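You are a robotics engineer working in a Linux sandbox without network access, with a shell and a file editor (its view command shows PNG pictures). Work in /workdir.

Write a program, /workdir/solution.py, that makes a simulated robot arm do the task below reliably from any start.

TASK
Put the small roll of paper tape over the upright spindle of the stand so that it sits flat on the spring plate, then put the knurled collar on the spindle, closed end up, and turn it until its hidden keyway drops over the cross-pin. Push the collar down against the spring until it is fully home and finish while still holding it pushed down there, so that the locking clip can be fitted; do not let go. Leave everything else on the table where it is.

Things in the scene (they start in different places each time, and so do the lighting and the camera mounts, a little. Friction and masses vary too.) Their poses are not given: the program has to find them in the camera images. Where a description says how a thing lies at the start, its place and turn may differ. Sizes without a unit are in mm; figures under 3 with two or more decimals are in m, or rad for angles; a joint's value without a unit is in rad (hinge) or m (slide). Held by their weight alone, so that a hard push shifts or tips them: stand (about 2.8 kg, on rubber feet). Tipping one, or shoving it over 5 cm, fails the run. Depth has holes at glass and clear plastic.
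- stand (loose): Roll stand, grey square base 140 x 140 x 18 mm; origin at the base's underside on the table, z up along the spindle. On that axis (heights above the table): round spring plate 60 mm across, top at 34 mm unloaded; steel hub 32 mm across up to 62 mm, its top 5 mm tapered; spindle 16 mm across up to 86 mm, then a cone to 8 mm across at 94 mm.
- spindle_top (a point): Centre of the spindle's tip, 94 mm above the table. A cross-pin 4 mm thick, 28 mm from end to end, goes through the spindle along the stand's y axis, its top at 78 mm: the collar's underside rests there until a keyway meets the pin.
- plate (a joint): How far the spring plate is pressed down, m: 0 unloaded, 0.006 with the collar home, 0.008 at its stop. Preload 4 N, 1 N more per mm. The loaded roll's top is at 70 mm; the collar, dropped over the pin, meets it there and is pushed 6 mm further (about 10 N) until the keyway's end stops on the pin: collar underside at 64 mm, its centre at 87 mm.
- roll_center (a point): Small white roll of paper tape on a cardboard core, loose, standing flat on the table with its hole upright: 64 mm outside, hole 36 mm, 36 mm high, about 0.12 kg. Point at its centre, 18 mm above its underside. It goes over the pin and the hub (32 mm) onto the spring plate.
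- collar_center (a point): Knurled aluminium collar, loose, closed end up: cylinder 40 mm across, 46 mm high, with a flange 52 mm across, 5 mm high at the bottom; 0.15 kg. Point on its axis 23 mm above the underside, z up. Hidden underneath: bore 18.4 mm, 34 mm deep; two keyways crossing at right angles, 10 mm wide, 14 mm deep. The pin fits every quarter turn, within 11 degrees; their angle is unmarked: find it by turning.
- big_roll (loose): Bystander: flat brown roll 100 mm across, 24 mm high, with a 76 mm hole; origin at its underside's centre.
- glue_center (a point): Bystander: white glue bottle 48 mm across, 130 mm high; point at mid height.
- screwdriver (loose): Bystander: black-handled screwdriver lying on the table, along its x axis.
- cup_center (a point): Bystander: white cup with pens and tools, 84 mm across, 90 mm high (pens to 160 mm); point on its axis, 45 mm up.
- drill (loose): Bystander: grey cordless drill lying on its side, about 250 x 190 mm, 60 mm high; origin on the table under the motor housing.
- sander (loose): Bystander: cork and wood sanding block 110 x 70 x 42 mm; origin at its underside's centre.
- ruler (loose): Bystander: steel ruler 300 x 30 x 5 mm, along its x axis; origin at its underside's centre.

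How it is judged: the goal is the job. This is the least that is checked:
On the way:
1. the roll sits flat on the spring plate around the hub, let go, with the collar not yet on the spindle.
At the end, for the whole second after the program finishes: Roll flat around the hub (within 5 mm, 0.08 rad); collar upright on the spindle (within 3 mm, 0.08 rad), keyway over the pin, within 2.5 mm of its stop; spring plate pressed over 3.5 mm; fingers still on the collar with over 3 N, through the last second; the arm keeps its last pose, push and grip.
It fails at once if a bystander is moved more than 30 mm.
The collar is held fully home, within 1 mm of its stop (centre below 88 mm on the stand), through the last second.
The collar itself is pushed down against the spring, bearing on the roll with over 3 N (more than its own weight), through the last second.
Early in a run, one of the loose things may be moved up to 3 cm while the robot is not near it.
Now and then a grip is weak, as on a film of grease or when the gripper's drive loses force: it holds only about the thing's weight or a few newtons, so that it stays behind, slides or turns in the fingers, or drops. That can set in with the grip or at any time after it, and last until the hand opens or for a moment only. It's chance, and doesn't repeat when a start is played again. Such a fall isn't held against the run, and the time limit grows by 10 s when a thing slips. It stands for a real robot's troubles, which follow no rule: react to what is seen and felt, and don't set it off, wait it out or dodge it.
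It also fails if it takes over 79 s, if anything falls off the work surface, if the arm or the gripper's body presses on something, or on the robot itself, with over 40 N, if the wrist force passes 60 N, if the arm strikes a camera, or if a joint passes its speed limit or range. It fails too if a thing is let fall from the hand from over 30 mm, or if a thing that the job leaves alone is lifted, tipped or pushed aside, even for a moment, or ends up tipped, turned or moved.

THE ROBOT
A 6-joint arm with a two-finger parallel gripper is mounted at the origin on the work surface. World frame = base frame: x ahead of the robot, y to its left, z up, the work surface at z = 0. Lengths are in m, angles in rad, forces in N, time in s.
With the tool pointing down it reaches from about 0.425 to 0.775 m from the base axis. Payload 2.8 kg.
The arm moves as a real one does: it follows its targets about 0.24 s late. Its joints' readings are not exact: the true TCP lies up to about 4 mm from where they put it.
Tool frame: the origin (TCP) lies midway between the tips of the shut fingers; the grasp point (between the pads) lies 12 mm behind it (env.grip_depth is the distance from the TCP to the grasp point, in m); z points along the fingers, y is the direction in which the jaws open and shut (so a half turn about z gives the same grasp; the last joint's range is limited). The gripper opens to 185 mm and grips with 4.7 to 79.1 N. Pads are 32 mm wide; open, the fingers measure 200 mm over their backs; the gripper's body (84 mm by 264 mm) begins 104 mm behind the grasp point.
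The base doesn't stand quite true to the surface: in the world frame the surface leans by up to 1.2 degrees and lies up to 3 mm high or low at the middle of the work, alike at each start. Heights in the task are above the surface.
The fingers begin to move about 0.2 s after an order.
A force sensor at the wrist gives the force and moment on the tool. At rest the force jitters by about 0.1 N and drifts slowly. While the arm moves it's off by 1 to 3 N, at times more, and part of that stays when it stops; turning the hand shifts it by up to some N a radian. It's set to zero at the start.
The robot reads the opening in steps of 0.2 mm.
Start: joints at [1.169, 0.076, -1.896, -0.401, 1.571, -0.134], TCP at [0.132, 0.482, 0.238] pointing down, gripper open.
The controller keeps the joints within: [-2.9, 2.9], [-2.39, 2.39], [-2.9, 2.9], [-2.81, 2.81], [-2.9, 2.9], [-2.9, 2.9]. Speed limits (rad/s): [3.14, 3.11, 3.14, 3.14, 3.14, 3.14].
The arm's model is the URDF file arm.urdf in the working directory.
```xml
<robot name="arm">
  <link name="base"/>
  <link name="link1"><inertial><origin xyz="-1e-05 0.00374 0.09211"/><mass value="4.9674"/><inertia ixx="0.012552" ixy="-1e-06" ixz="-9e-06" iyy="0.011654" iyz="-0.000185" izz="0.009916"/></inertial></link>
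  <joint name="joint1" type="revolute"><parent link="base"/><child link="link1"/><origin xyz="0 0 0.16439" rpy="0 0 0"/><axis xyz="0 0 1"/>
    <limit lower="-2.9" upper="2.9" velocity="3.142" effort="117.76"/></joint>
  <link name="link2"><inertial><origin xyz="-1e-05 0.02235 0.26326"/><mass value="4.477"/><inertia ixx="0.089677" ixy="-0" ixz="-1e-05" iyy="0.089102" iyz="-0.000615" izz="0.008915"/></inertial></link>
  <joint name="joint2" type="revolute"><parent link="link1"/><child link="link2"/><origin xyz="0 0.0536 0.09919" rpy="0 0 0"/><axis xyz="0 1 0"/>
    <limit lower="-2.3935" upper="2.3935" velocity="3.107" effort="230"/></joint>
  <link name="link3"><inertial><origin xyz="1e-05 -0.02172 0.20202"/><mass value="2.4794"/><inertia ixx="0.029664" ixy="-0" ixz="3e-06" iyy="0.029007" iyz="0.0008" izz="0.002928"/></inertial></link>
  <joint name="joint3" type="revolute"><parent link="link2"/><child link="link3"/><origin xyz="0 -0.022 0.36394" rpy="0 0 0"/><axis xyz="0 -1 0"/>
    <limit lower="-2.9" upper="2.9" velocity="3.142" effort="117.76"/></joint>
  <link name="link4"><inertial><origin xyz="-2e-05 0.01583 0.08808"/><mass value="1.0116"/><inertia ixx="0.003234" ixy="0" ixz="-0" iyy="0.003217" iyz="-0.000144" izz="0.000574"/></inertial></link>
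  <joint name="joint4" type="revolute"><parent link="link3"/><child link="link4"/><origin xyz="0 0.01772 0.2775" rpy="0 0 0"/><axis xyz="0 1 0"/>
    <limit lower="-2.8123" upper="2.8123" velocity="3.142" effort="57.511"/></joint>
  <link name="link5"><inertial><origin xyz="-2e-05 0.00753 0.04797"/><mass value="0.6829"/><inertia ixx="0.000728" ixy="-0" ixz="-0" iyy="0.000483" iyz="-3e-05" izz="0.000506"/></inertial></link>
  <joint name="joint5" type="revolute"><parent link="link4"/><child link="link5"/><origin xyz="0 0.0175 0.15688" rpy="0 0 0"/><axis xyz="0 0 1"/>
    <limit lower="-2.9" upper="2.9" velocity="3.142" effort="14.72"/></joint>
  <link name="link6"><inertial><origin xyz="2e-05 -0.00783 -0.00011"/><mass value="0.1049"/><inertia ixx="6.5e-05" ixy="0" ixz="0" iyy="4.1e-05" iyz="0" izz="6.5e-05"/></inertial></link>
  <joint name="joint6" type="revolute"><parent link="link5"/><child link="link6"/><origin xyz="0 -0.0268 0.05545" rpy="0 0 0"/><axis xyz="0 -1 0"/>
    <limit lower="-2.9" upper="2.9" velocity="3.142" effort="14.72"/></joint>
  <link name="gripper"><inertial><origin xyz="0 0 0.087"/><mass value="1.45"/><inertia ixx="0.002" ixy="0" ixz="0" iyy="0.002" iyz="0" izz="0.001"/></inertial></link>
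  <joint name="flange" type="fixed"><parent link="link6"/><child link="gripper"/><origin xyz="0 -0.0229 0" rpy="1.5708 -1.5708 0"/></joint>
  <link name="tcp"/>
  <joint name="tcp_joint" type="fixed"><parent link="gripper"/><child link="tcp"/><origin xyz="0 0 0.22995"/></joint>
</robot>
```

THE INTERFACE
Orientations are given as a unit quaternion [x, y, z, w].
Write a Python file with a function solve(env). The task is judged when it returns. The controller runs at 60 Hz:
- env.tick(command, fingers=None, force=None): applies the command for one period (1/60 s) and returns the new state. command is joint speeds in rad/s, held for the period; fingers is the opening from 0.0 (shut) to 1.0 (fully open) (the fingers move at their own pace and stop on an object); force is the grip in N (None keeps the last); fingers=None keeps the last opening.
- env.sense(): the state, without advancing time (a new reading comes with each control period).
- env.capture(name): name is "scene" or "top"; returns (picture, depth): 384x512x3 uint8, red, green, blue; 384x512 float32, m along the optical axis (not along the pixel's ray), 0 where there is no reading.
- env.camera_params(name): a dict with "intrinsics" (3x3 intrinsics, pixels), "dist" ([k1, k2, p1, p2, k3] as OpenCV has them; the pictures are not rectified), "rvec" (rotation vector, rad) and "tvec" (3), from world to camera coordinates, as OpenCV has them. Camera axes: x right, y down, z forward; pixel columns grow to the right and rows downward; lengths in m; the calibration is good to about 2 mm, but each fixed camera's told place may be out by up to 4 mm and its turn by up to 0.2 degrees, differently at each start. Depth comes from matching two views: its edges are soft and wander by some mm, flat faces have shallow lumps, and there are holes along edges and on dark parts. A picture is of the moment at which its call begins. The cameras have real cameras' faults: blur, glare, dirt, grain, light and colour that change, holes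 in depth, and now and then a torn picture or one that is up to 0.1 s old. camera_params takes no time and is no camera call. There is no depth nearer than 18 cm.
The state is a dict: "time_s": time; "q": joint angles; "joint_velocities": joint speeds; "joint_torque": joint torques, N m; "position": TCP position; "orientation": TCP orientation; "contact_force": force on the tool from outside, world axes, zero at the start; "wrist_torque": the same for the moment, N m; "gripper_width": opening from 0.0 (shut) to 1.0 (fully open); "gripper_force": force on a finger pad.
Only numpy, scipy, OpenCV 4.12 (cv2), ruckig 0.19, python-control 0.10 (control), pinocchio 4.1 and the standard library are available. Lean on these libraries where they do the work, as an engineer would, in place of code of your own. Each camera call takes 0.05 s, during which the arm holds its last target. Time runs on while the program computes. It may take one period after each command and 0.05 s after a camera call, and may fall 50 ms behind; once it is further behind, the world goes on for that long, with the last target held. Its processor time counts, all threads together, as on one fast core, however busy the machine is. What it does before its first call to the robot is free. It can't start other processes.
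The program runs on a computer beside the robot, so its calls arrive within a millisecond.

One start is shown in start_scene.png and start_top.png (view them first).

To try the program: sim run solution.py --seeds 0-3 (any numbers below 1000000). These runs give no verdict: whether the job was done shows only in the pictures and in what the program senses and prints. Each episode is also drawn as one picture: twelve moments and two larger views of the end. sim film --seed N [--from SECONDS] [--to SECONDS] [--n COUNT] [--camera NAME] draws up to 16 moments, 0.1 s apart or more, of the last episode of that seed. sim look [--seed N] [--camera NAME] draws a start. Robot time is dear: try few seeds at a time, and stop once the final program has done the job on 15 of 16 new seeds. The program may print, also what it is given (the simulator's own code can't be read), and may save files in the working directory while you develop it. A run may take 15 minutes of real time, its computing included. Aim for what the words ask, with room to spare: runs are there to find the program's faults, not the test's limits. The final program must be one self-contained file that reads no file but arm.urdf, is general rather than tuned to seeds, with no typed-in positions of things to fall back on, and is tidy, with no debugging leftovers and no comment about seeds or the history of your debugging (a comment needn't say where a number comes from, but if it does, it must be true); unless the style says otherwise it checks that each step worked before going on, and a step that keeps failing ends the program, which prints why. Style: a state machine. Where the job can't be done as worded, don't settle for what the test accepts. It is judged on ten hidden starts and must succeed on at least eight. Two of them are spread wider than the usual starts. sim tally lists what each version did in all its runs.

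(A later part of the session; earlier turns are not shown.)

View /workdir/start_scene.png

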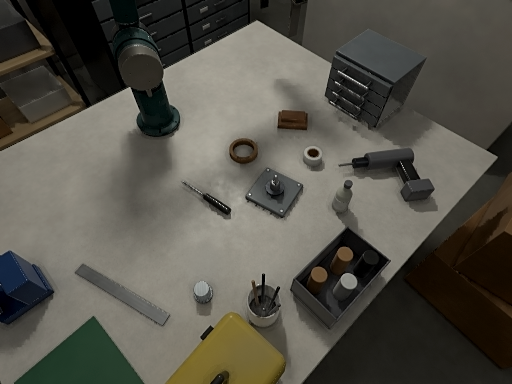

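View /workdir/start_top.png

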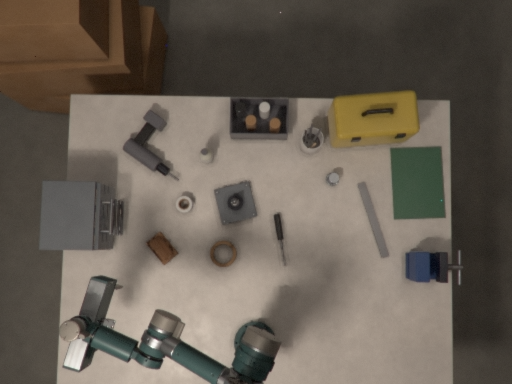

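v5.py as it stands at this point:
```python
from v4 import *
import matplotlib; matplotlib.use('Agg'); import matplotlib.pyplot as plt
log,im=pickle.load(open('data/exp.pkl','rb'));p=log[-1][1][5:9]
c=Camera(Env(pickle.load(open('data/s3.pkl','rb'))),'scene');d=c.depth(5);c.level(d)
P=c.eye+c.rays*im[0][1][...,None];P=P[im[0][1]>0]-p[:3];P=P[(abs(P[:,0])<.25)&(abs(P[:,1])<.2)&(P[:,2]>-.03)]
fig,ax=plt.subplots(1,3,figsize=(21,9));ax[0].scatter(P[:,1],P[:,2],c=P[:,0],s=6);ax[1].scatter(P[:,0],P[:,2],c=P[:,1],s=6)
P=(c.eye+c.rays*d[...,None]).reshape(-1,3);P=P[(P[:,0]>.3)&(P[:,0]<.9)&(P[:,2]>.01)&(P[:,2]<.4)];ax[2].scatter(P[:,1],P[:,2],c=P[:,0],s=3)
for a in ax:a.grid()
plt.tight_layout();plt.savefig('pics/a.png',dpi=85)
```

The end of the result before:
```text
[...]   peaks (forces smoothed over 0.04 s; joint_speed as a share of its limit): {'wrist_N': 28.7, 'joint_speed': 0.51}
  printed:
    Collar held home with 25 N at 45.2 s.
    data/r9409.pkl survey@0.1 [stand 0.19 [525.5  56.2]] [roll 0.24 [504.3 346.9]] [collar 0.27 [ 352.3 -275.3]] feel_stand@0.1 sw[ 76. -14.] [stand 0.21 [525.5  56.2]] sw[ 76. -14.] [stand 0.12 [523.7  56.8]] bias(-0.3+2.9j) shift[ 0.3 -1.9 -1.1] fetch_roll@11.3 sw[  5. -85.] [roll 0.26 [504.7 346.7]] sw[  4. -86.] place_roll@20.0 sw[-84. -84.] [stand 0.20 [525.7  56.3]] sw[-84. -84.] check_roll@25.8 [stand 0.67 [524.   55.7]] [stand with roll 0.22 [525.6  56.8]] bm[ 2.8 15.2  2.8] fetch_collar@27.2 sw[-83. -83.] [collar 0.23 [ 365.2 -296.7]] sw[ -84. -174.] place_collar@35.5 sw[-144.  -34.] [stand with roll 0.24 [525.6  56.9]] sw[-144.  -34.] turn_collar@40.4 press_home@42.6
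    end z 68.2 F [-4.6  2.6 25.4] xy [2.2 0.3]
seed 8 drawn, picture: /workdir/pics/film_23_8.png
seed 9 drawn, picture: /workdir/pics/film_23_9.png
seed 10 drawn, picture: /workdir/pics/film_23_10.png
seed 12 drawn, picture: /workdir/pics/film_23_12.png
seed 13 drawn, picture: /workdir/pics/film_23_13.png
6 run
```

```bash
cd /workdir; sim look --seed 11; python - <<'E'
import pickle,numpy as np,cv2,matplotlib; matplotlib.use('Agg'); import matplotlib.pyplot as plt
l=pickle.load(open('data/r7692.pkl','rb'))
fig,ax=plt.subplots(1,2,figsize=(20,9));ax[0].imshow(cv2.imread('pics/look_11.png')[...,::-1]);ax[1].imshow(l[1][0][1].astype(float),vmin=-.01,vmax=.1,cmap='turbo')
for a in ax:a.set_xlim(200,450);a.set_ylim(260,40)
plt.tight_layout();plt.savefig('pics/a.png',dpi=85)
E
```

View /workdir/pics/a.png

```text
picture: /workdir/pics/look_7.png
[ WARN:0@0.370] global loadsave.cpp:275 findDecoder imread_('pics/look_11.png'): can't open/read file: check file path/integrity
Traceback (most recent call last):
  File "<stdin>", line 3, in <module>
TypeError: 'NoneType' object is not subscriptable
```

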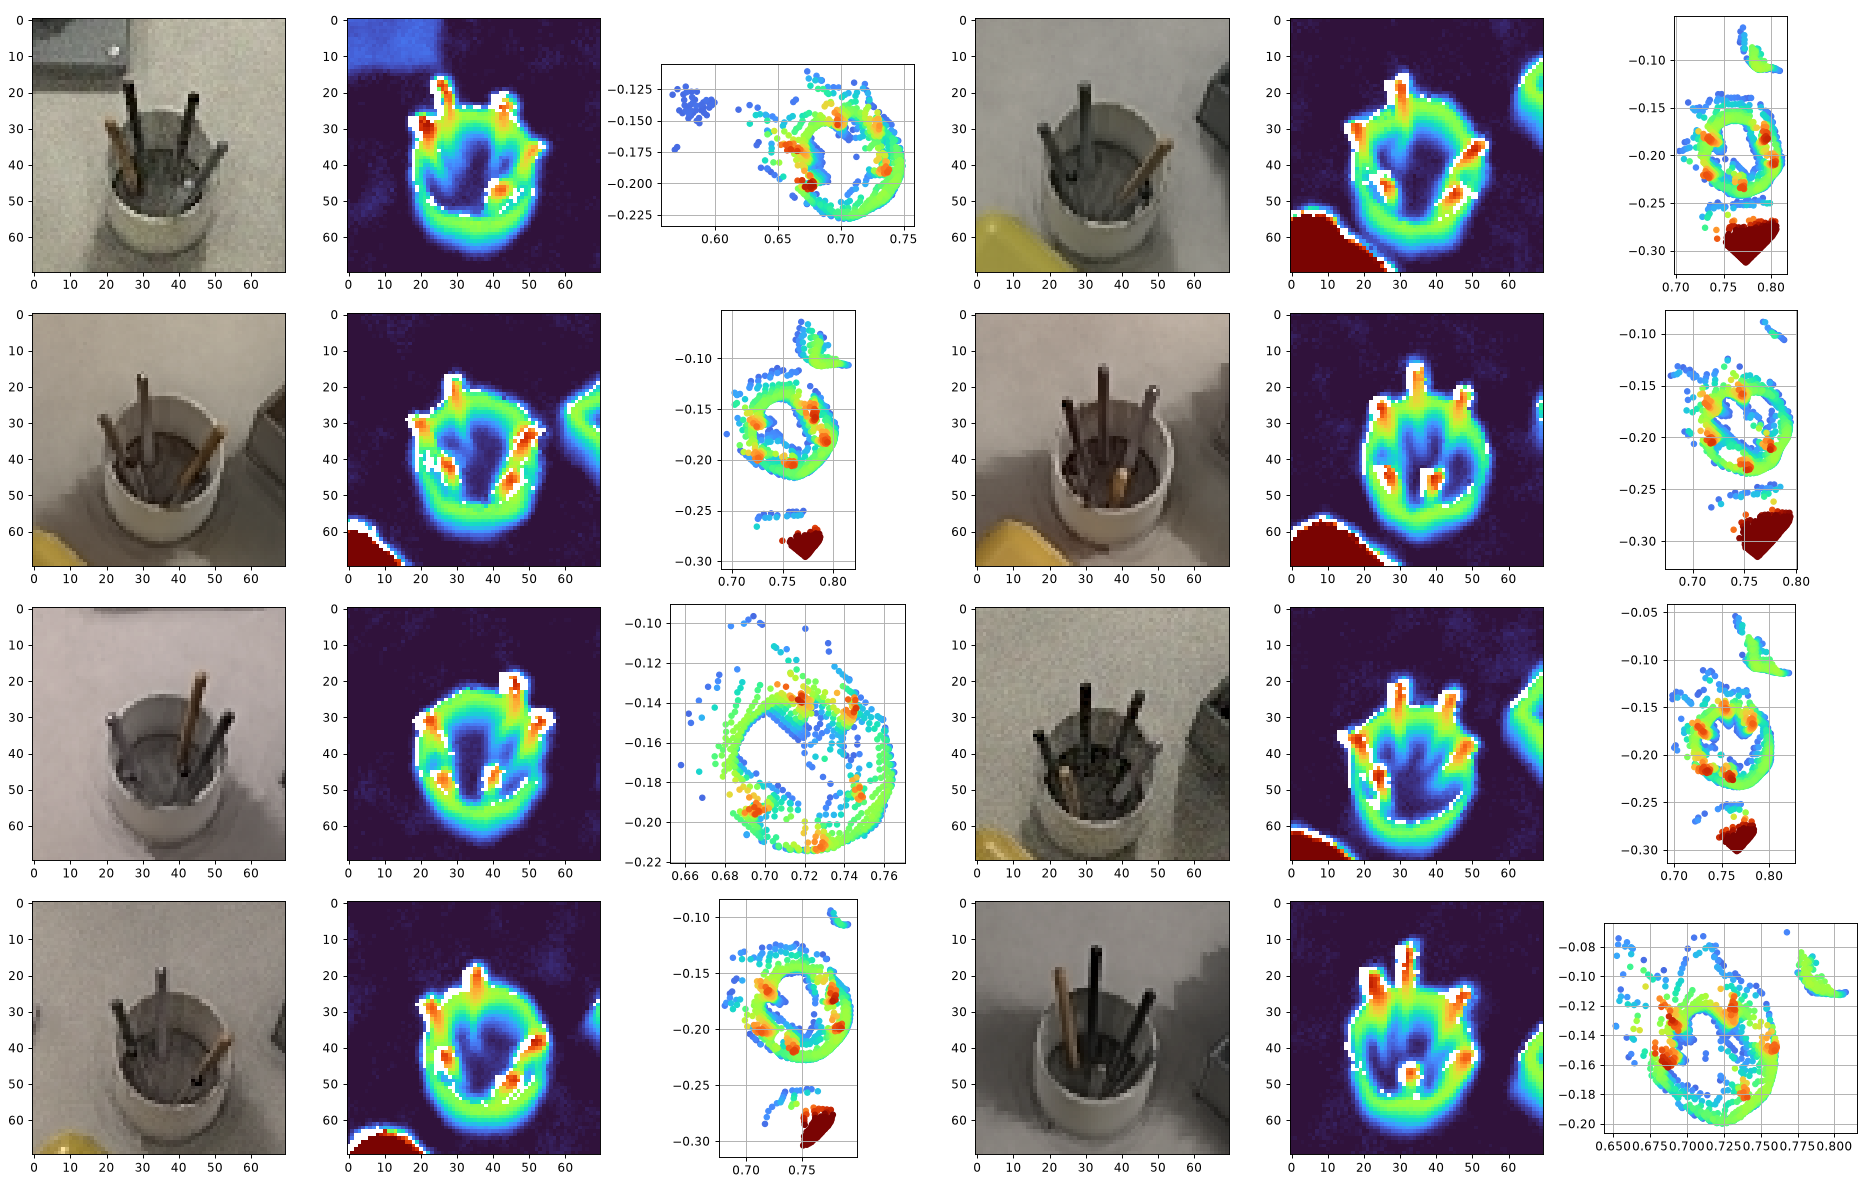

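```bash
cd /workdir; python - <<'E'
import pickle,numpy as np,cv2,matplotlib; matplotlib.use('Agg'); import matplotlib.pyplot as plt
l=pickle.load(open('data/r7692.pkl','rb'))
fig,ax=plt.subplots(1,2,figsize=(20,9));ax[0].imshow(cv2.imread('pics/look_7.png')[...,::-1]);ax[1].imshow(l[1][0][1].astype(float),vmin=-.01,vmax=.1,cmap='turbo')
for a in ax:a.set_xlim(200,450);a.set_ylim(260,40)
plt.tight_layout();plt.savefig('pics/a.png',dpi=85)
E
```

View /workdir/pics/a.png

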